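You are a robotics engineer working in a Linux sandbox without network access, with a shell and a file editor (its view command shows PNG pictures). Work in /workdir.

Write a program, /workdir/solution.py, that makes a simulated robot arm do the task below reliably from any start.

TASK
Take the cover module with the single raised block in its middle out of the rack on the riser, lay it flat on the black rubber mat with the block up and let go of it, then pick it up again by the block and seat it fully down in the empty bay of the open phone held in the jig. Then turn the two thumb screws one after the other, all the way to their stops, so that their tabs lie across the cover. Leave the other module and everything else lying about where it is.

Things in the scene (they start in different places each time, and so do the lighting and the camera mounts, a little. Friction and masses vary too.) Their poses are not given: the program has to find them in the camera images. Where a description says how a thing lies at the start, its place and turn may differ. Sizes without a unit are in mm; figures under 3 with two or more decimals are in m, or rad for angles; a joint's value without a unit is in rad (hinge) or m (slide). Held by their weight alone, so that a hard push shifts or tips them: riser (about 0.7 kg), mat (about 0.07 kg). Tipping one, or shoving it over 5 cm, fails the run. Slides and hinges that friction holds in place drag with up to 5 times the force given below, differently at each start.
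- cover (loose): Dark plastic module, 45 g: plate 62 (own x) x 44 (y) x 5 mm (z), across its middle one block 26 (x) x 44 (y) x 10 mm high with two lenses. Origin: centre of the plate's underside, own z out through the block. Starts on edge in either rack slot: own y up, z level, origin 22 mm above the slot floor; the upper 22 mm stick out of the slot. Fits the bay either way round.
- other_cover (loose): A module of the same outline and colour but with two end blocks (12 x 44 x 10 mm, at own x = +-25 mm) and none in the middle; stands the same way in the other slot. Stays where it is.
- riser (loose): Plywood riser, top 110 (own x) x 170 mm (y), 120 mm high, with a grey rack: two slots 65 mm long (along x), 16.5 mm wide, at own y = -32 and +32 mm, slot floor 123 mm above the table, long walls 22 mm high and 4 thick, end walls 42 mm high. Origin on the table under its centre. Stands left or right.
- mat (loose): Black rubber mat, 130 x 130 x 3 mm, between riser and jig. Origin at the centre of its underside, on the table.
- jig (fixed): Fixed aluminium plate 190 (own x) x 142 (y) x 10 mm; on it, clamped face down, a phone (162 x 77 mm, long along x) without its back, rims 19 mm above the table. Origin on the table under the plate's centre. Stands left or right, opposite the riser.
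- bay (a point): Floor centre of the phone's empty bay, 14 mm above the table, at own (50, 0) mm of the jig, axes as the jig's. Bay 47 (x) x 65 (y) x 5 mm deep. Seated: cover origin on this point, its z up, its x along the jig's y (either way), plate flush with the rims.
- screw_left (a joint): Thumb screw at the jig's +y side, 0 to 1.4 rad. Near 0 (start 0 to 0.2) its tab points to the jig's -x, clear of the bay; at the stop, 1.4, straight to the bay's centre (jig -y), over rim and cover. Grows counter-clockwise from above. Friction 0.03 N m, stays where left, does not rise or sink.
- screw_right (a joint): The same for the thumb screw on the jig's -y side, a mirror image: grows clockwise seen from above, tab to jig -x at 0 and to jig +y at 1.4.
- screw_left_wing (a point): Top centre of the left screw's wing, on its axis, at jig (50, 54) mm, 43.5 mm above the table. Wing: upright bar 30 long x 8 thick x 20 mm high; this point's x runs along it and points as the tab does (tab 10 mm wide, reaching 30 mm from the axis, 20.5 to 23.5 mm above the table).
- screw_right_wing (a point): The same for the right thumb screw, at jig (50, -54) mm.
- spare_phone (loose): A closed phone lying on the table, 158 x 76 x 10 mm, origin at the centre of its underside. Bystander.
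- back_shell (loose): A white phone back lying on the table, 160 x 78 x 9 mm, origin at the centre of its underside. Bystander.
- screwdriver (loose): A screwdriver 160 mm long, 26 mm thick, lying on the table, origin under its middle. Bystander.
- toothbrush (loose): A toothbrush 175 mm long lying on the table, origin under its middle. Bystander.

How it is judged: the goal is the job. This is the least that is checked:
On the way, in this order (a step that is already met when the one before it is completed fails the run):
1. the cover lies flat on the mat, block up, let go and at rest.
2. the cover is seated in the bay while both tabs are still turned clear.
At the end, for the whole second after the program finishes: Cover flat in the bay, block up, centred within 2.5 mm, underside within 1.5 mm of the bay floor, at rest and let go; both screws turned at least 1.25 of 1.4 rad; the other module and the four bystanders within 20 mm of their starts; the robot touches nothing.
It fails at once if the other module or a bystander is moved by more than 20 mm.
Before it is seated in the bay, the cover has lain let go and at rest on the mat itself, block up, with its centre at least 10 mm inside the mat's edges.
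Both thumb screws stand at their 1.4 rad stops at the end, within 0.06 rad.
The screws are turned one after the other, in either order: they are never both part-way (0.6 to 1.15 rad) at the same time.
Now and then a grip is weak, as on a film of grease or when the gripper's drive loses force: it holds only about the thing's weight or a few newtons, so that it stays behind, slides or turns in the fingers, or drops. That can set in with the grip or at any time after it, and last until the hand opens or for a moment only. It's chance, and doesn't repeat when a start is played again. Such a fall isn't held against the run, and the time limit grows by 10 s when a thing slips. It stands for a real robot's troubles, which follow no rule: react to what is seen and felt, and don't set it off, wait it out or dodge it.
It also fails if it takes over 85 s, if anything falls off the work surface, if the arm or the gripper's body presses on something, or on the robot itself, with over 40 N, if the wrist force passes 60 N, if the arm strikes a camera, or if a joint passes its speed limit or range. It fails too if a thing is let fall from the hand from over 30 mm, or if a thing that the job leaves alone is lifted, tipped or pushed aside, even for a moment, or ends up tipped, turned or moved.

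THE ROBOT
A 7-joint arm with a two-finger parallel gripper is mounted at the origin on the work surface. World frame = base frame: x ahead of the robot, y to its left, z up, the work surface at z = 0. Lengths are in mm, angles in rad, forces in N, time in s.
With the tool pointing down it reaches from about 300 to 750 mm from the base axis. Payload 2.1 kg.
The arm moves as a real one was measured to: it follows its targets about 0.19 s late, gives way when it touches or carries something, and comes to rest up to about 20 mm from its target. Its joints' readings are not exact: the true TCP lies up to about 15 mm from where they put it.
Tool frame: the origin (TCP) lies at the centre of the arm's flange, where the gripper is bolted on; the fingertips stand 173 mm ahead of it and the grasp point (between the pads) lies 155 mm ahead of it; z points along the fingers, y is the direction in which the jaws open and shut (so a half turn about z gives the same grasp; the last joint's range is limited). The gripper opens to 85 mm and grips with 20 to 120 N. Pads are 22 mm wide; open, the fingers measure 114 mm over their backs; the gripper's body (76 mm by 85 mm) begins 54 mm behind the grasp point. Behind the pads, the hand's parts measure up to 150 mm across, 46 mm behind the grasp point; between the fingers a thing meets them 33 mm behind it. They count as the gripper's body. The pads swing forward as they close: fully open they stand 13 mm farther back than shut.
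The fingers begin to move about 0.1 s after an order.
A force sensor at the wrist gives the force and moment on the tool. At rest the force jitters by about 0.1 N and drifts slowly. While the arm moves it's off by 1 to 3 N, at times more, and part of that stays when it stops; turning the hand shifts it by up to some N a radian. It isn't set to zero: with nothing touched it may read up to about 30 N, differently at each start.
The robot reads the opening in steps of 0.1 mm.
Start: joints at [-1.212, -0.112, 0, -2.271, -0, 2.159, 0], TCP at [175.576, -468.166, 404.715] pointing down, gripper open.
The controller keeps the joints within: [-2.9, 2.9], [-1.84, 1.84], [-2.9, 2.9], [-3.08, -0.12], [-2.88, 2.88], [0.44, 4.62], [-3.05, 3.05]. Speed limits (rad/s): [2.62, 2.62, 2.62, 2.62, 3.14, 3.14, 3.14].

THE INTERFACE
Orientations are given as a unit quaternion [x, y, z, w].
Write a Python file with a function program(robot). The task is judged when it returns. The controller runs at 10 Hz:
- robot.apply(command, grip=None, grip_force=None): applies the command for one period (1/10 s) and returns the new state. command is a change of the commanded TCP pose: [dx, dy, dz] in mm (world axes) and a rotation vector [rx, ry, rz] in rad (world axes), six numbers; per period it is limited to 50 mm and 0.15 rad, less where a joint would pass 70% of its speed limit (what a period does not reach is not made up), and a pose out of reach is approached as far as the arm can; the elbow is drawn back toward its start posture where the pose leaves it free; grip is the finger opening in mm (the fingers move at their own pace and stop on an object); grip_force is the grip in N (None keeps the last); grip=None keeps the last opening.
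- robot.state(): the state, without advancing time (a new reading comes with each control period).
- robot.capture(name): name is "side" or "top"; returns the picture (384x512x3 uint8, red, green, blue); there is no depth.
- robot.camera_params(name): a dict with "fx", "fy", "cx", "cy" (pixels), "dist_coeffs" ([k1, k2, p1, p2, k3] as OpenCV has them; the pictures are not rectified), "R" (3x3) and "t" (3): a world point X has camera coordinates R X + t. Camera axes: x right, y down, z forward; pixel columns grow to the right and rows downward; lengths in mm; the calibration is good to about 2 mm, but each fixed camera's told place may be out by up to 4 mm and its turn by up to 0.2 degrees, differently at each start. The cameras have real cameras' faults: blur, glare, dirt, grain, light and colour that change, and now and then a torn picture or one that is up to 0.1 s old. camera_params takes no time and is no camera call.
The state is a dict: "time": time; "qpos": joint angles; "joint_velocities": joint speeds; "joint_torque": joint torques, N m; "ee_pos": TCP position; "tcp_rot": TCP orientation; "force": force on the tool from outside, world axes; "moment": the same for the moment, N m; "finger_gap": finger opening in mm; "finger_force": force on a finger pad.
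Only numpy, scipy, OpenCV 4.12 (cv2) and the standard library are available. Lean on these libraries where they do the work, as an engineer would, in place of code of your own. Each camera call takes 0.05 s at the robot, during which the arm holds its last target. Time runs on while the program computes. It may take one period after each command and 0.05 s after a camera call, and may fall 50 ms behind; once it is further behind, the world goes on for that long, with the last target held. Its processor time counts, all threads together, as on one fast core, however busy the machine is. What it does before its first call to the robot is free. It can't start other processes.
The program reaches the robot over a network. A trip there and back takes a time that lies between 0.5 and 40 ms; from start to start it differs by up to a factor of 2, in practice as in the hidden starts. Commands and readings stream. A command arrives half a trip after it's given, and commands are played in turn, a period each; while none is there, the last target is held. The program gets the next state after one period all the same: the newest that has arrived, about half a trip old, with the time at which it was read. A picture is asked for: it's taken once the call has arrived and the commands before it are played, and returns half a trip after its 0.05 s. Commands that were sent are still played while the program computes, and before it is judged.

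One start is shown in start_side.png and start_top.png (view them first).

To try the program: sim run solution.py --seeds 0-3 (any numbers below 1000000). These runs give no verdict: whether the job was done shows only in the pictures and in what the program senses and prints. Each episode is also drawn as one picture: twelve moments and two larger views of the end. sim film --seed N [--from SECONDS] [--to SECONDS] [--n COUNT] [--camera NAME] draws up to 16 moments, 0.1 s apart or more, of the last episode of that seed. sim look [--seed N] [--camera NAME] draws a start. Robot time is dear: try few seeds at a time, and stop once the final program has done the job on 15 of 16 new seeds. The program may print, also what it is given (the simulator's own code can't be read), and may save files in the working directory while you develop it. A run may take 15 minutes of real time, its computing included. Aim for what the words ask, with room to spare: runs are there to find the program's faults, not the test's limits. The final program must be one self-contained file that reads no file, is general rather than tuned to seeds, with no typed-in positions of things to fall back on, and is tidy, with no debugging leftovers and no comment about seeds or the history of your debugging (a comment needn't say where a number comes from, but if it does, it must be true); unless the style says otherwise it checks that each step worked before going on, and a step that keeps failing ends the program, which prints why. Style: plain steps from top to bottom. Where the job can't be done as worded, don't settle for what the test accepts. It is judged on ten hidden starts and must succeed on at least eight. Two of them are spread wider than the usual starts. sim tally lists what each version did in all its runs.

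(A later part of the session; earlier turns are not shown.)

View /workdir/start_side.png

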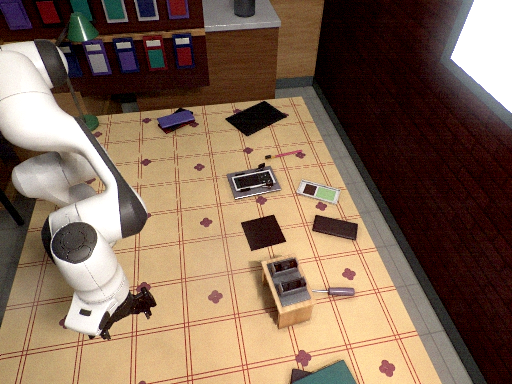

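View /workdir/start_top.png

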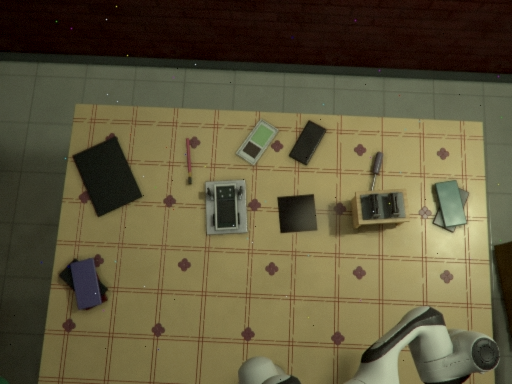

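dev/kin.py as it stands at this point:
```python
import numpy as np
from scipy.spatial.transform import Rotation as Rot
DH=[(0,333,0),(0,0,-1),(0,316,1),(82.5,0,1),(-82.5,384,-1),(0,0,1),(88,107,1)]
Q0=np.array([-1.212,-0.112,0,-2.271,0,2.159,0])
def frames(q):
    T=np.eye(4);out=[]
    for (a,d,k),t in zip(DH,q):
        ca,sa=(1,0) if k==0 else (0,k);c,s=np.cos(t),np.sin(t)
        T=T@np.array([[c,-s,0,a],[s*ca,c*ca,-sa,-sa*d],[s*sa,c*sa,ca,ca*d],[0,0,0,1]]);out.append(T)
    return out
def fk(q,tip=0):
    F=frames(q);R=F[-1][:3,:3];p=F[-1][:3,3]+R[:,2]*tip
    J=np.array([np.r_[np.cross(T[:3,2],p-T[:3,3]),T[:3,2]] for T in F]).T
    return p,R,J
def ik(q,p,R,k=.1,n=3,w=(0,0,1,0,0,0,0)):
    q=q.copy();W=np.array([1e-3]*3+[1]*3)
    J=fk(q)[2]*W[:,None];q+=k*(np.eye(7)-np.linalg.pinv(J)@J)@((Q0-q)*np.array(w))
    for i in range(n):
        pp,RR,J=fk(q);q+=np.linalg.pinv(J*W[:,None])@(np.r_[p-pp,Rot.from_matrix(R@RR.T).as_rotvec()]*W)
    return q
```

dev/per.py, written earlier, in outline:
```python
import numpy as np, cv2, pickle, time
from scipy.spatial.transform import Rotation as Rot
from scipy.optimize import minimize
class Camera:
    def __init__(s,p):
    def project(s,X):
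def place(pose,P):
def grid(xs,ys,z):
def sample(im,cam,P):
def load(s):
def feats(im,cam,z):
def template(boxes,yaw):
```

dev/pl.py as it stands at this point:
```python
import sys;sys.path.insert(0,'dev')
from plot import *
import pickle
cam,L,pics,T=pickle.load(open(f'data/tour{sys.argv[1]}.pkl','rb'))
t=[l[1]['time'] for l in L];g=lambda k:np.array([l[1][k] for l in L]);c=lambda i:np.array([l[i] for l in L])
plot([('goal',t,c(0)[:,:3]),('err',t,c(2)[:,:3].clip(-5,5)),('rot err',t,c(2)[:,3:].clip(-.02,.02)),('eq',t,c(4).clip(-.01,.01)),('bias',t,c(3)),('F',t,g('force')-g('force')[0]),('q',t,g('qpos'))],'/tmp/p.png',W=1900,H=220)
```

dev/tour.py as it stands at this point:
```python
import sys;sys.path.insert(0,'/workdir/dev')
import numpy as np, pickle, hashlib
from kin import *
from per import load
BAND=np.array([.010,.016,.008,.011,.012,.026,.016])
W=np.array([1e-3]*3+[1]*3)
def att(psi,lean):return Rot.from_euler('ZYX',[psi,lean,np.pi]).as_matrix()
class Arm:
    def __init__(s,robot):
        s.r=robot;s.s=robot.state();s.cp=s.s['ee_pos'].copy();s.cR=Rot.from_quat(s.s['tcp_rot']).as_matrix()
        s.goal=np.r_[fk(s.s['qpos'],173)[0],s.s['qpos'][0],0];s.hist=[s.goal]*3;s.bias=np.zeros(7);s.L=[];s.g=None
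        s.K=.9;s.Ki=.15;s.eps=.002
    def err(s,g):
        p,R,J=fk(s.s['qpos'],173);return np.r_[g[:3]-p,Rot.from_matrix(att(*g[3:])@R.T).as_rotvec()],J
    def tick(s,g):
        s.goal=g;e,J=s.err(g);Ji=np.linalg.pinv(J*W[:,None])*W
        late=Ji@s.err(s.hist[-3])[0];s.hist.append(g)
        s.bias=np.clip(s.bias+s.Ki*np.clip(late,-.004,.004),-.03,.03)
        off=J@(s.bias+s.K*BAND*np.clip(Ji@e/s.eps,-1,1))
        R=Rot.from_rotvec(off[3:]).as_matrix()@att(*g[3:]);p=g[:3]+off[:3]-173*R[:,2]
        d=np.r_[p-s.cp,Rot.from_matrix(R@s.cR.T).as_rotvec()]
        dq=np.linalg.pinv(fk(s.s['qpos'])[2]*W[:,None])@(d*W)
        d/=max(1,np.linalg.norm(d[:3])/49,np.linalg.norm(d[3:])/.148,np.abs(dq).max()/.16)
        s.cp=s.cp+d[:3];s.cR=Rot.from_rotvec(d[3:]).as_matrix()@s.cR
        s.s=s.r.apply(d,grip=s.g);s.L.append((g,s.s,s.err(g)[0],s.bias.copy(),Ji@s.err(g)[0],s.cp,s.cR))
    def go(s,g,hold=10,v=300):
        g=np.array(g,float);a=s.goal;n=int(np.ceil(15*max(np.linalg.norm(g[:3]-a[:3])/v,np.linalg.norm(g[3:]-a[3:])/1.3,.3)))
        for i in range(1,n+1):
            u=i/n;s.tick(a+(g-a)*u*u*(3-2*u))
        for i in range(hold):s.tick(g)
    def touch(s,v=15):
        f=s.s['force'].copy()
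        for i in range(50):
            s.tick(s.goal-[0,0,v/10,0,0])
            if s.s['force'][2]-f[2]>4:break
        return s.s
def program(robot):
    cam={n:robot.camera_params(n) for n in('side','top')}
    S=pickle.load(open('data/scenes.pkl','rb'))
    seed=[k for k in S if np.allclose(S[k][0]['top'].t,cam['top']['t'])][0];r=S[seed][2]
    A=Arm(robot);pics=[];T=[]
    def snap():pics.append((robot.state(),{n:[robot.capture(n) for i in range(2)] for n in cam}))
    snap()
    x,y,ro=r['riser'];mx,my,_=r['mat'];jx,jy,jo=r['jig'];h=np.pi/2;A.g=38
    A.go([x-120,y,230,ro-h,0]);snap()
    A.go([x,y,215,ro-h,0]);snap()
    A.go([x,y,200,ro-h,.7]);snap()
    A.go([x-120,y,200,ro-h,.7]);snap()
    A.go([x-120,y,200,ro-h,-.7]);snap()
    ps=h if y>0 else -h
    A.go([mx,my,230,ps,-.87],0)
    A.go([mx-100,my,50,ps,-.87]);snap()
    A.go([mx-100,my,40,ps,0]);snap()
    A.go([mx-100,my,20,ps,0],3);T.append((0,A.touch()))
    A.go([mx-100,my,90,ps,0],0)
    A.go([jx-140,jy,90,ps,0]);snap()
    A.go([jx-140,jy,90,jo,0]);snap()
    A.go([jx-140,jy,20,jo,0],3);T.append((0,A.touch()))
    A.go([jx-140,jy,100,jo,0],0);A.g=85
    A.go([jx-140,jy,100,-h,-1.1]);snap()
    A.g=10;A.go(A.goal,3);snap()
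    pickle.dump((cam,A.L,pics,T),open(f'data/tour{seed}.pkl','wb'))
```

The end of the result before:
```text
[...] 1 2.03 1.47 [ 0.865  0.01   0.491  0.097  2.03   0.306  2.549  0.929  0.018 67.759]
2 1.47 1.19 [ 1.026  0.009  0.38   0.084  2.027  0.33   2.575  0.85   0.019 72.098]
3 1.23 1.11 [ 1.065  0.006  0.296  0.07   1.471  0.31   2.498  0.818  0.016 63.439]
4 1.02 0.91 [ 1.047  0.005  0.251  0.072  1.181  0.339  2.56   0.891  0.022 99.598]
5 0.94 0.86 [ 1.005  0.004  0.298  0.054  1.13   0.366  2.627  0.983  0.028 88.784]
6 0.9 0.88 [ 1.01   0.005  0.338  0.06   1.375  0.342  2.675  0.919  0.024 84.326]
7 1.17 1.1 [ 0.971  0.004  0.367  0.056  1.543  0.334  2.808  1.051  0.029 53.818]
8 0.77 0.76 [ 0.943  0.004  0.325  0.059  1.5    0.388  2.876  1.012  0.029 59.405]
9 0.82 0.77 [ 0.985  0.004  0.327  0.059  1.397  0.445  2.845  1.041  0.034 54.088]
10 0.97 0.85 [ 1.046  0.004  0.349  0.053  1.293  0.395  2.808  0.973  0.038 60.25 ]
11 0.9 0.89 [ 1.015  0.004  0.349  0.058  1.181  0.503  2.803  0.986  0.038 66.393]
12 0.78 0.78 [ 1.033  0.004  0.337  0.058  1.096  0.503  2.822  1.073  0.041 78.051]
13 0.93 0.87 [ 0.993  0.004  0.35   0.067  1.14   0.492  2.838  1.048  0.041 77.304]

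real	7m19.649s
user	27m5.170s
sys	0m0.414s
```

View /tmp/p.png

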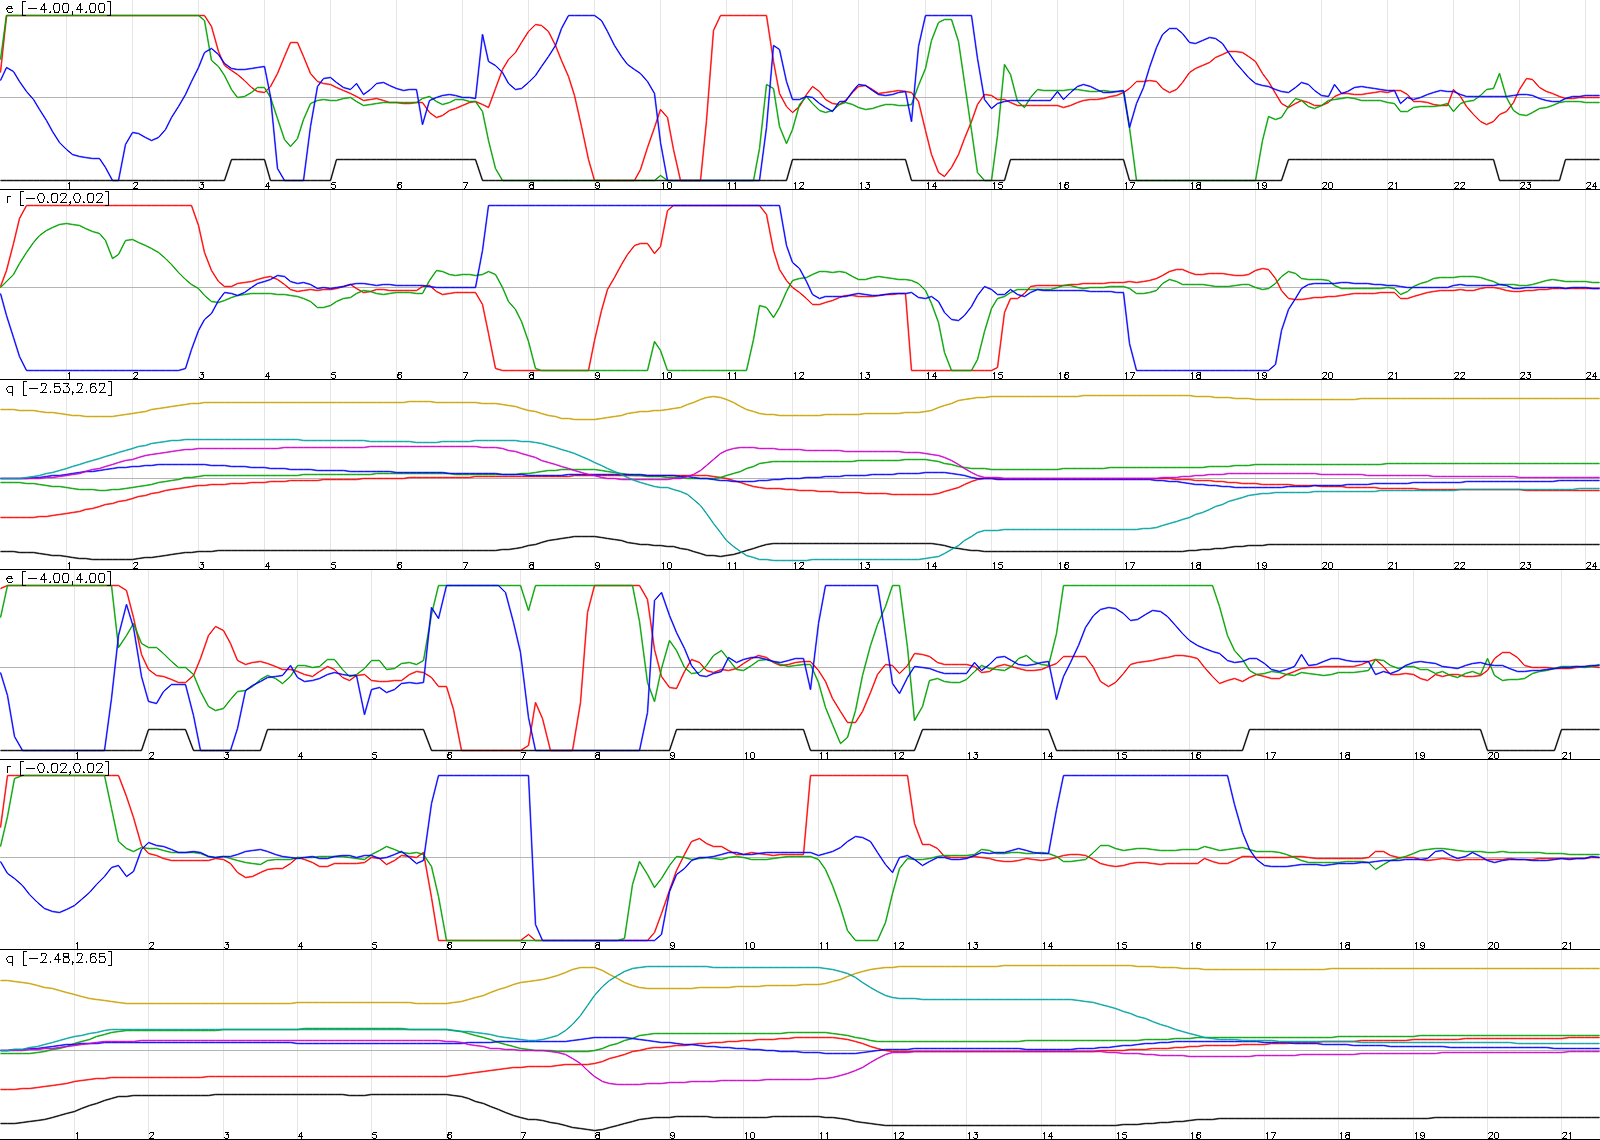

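```bash
cd /workdir; cat > dev/tour.py <<'E'
import sys;sys.path.insert(0,'/workdir/dev')
import numpy as np, pickle
from kin import *
from per import load
W=np.array([1e-3]*3+[1]*3)
def att(psi,lean):return Rot.from_euler('ZYX',[psi,lean,np.pi]).as_matrix()
FR=np.array([.78,.8,.54,.76,.55,.54,.44]);KJ=np.diag(np.array([40,30,50,25,35,25,10.])*.71);KX=np.repeat([375,14.5],3)
def diff(g,p,R):return np.r_[g[:3]-p,Rot.from_matrix(att(*g[3:])@R.T).as_rotvec()]
class Arm:
    def __init__(s,robot):
        s.r=robot;s.s=robot.state();s.cp=s.s['ee_pos'].copy();s.cR=Rot.from_quat(s.s['tcp_rot']).as_matrix()
        s.goal=np.r_[fk(s.s['qpos'],173)[0],s.s['qpos'][0],0];s.hist=[s.goal]*4;s.bias=np.zeros(6);s.L=[];s.g=None
    def tick(s,g):
        a,v0,tau,ki,cl,kp,kd,fade=1,.005,.35,.08,1.3,.45,.04,75
        p,R,J=fk(s.s['qpos'],173);Ji=np.linalg.pinv(J*W[:,None])*W;Jf=fk(s.s['qpos'])[2]*W[:,None]
        v=diff(g,s.goal[:3],att(*s.goal[3:]))*10;s.goal=g;s.hist.append(g)
        e=diff(s.hist[-4],p,R);qd=s.s['joint_velocities']
        want=Ji@(v+e/tau)+(qd-Ji@J@qd)
        lim=cl*np.repeat([1,.004],3);slow=1/(1+(np.linalg.norm(v*np.repeat([1,250],3))/fade)**2)
        s.bias=s.bias+ki*slow*np.clip(e,-lim,lim)
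        K=KJ+Jf.T@(KX[:,None]*Jf)
        off=J@np.linalg.solve(K,a*FR*np.tanh(want/v0)+Jf[2]*2.5)+s.bias+kp*np.clip(e,-lim,lim)+kd*slow*(v-J@qd)
        R=Rot.from_rotvec(off[3:]).as_matrix()@att(*g[3:]);p=g[:3]+off[:3]-173*R[:,2]
        d=np.r_[p-s.cp,Rot.from_matrix(R@s.cR.T).as_rotvec()]
        dq=np.linalg.pinv(Jf)@(d*W)
        d/=max(1,np.linalg.norm(d[:3])/49,np.linalg.norm(d[3:])/.148,np.abs(dq).max()/.16)
        s.cp=s.cp+d[:3];s.cR=Rot.from_rotvec(d[3:]).as_matrix()@s.cR
        s.s=s.r.apply(d,grip=s.g);e=diff(g,*fk(s.s['qpos'],173)[:2]);s.L.append((g,s.s,e,s.bias[:3].copy(),Ji@e,s.cp,s.cR))
    def go(s,g,hold=7,v=400):
        g=np.array(g,float);a=s.goal;n=int(np.ceil(15*max(np.linalg.norm(g[:3]-a[:3])/v,np.linalg.norm(g[3:]-a[3:])/1.2,.35)))
        for i in range(1,n+1):
            u=i/n;s.tick(a+(g-a)*u*u*(3-2*u))
        for i in range(hold):s.tick(g)
    def touch(s,v=15):
        f=s.s['force'].copy()
        for i in range(50):
            s.tick(s.goal-[0,0,v/10,0,0])
            if s.s['force'][2]-f[2]>3:break
        s.tick(s.goal);s.tick(s.goal)
        return s.s
def program(robot):
    cam={n:robot.camera_params(n) for n in('side','top')}
    S=pickle.load(open('data/scenes.pkl','rb'))
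    seed=[k for k in S if np.allclose(S[k][0]['top'].t,cam['top']['t'])][0];r=S[seed][2]
    A=Arm(robot);pics=[];T=[]
    def snap():
        a=robot.state();im={n:[robot.capture(n) for i in range(2)] for n in cam};pics.append((a,im,robot.state()));A.s=robot.state()
    snap()
    x,y,ro=r['riser'];mx,my,_=r['mat'];jx,jy,jo=r['jig'];h=np.pi/2;A.g=38
    A.go([x-120,y,230,ro-h,0]);snap()
    A.go([x,y,215,ro-h,0]);snap()
    A.go([x,y,200,ro-h,.7]);snap()
    A.go([x-120,y,200,ro-h,.7]);snap()
    A.go([x-120,y,200,ro-h,-.7]);snap()
    ps=h if y>0 else -h
    A.go([mx,my,230,ps,0],0)
    A.go([mx-100,my,50,ps,-.87]);snap()
    A.go([mx-100,my,40,ps,0]);snap()
    A.go([mx,my,25,ps,0],3);T.append((3,A.touch()))
    A.go([mx,my,25,ps,0],3);A.go([mx,my,25,ps,-.7],3);T.append((3,A.touch()))
    A.go([mx,my,90,ps,0],0)
    A.go([jx-140,jy,90,ps,0]);snap()
    A.go([jx-140,jy,90,jo,0]);snap()
    A.go([jx-140,jy,20,jo,0],3);T.append((0,A.touch()))
    A.go([jx-140,jy,100,-h,0],0);A.g=85
    A.go([jx-140,jy,100,-h,-.9]);snap()
    A.g=10;A.go(A.goal,3);snap()
    pickle.dump((cam,A.L,pics,T),open(f'data/tour{seed}.pkl','wb'))
E
cp data/tour2.pkl data/tour2_old.pkl; sed -i 's/tour2.pkl/tour2_old.pkl/' dev/fitns.py; sim run dev/tour.py --seeds 2-3; python3 dev/pl.py 2
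```

View /tmp/p.png

```text
seed 2: ran (42.17 s, 1.1 s of it while the program computed)
  peaks (forces smoothed over 0.04 s; joint_speed as a share of its limit): {'wrist_N': 8.25, 'joint_speed': 0.66}
seed 3: ran (36.29 s, 0.81 s of it while the program computed)
  peaks (forces smoothed over 0.04 s; joint_speed as a share of its limit): {'wrist_N': 9.31, 'joint_speed': 0.59}
seed 2 drawn, picture: /workdir/pics/film_24_2.png
seed 3 drawn, picture: /workdir/pics/film_24_3.png
2 run
```

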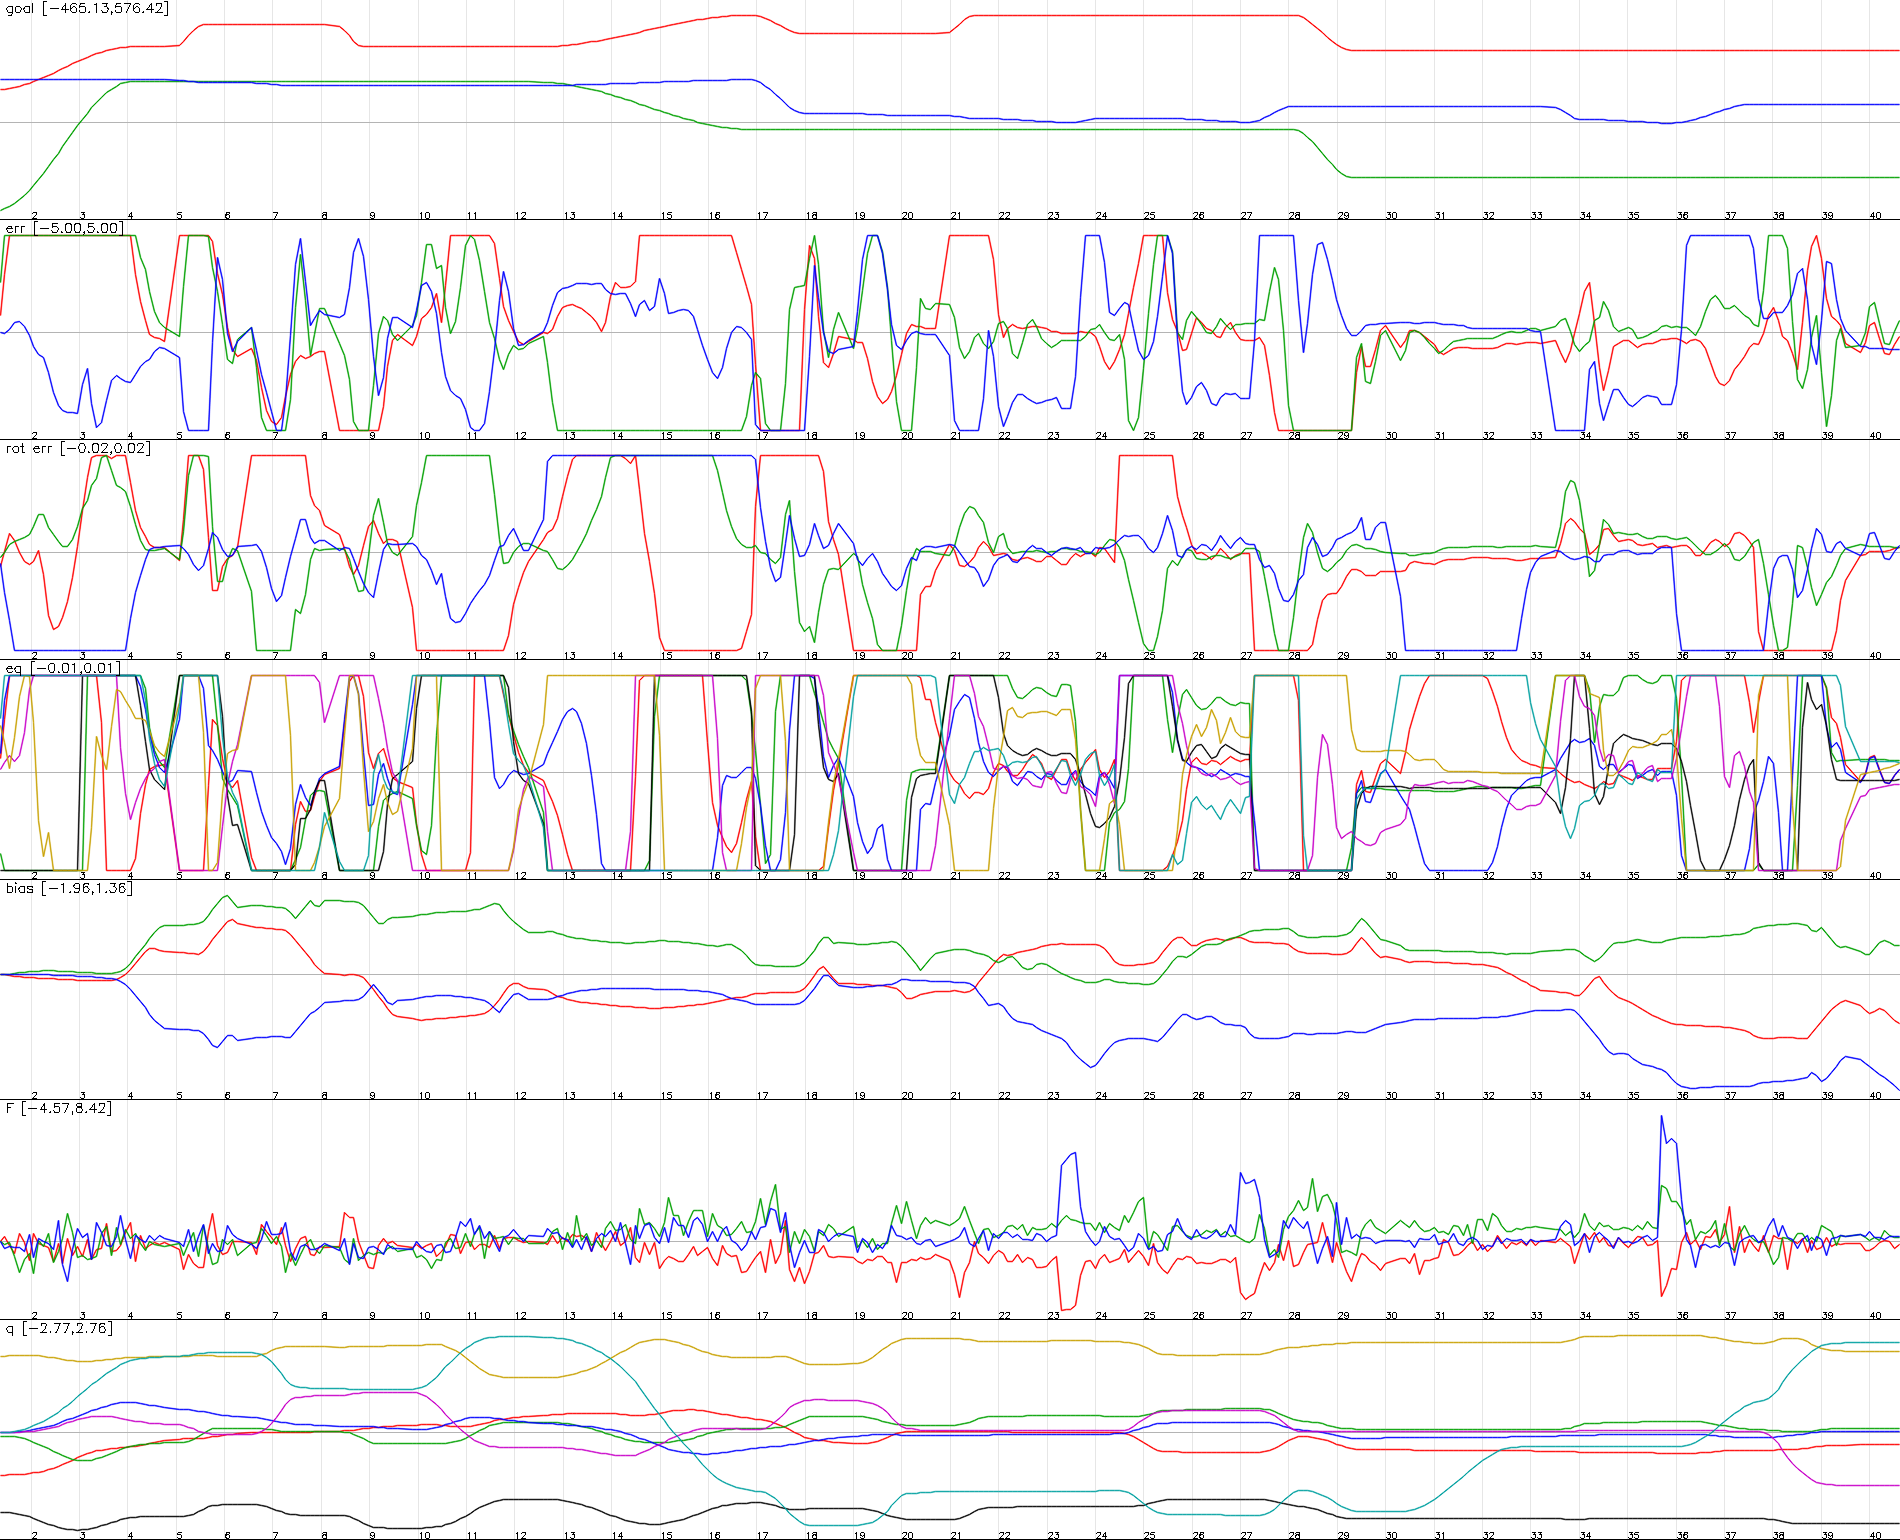

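```bash
cd /workdir; cat > dev/hand.py <<'E'
import sys;sys.path.insert(0,'dev')
from per import *
from kin import *
np.set_printoptions(suppress=True,linewidth=200,precision=2)
G0=dict(pw=11,pt=7.5,tip=57,fw=13.5,fz=22,fy=14,kw=19,kt=5,cw=8,ct=5,br=37.5,bz=82,fr=6)
def parts(gap,G=G0):
    g=gap/2;ky,kz=g+7.5,71.7+np.sqrt(57.5**2-(g-5.7)**2)   # pivot of the fingertip
    cy,cz=ky+18,kz-6.5
    # elbow: 31.7 from driver pivot, 47.7 from coupler pivot
    d=np.array([cy-30.6,cz-65.7]);L=np.hypot(*d);a=(31.7**2-47.7**2+L*L)/2/L;h=np.sqrt(max(31.7**2-a*a,0));el=np.array([30.6,65.7])+(a*d+h*np.array([d[1],-d[0]]))/L
    sq=np.array([[1,0],[.7,.7],[0,1],[-.7,.7],[-1,0],[-.7,-.7],[0,-1],[.7,-.7]])
    bar=lambda a,b,r:np.vstack([np.array(a)+sq*r,np.array(b)+sq*r])
    tip=kz+44.5
    prof=[(G['pw'],[(g,tip),(g+G['pt'],tip),(g,tip-37.5),(g+G['pt'],tip-37.5)]),
      (G['fw'],np.vstack([bar((ky,kz),(cy,cz),G['fr']),[(g+G['pt'],kz+G['fz']),(g+G['fy'],kz+10)]])),
      (G['kw'],bar((13.2,71.7),(ky,kz),G['kt'])),(G['cw'],bar(el,(cy,cz),G['ct'])),(G['cw'],bar(el,(30.6,65.7),G['ct']))]
    out=[np.array([(x,s*y,z) for x in(-w,w) for y,z in P]) for w,P in prof for s in(-1,1)]
    out.append(np.array([(G['br']*x,G['br']*y,z) for x,y in sq for z in(0,55)]+[(x*20,y*40,G['bz']) for x in(-1,1) for y in(-1,1)]))
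    return out
def silhouette(cam,p,R,gap,org,size,S=4,G=G0):
    m=np.zeros((size*S,size*S),np.uint8)
    for P in parts(gap,G):
        uv=(cam.project(P@R.T+p)-org+.5)*S-.5
        cv2.fillConvexPoly(m,cv2.convexHull((uv*16).round().astype(np.int32)),255,cv2.LINE_8,4)
    return m
if __name__=='__main__':
  S=pickle.load(open('data/scenes.pkl','rb'));seed=int(sys.argv[1]);cams=S[seed][0]
  _,L,pics,T=pickle.load(open(f'data/tour{seed}.pkl','rb'));out=[]
  for z,s in T:print(z,fk(s['qpos'],172)[0])
  for s,im,s2 in pics:
    p,R,_=fk(s['qpos']);print(s2['ee_pos']-p)
    for n in cams:
        org=(cams[n].project(p+R[:,2]*130)-32).round().astype(int)
        c=cv2.getRectSubPix(np.mean(im[n],0).astype(np.float32),(64,64),tuple(org+31.5));c=(c/np.percentile(c,95)).clip(0,1)**.6*255
        c=cv2.resize(c,None,fx=5,fy=5,interpolation=cv2.INTER_CUBIC).clip(0,255).astype(np.uint8)
        m=silhouette(cams[n],p,R,s['finger_gap'],org,64,5);cv2.drawContours(c,cv2.findContours(m,cv2.RETR_LIST,1)[0],-1,(0,255,0),1);out.append(c)
  cv2.imwrite('/tmp/m%d.png'%seed,np.vstack([np.hstack(out[i:i+6]) for i in range(0,24,6)])[...,::-1])
E
python3 dev/hand.py 2; python3 dev/hand.py 3
```

View /tmp/m2.png

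View /tmp/m3.png

```text
3 [576.46 -35.11   7.41]
3 [576.84 -36.62   8.17]
0 [ 386.92 -291.07    3.68]
[-0. -0.  0.]
[ 0.3   0.03 -0.2 ]
[ 0.14 -0.84 -1.16]
[-0.26  1.11 -0.03]
[ 0.35 -0.77  0.33]
[ 0.06 -0.3  -0.73]
[ 0.05  0.96 -0.73]
[0.08 0.89 0.  ]
[ 0.98  1.32 -0.05]
[-0.06 -0.08 -0.02]
[0.25 0.62 0.08]
[ 0.18  0.46 -0.  ]
3 [555.94 -26.31   7.08]
3 [556.3  -24.67  12.65]
0 [394.21 232.21   3.21]
[-0. -0. -0.]
[-0.99 -1.24  0.34]
[-1.35 -1.93 -0.65]
[ 0.85  1.08 -0.56]
[-0.43  0.4   1.51]
[ 0.52  1.9  -0.61]
[-0.1  -1.   -0.66]
[-0.04 -1.52  0.02]
[ 1.18 -2.03 -0.02]
[-0.09  0.15 -0.01]
[ 0.34 -0.32  0.11]
[0.05 0.1  0.16]
```

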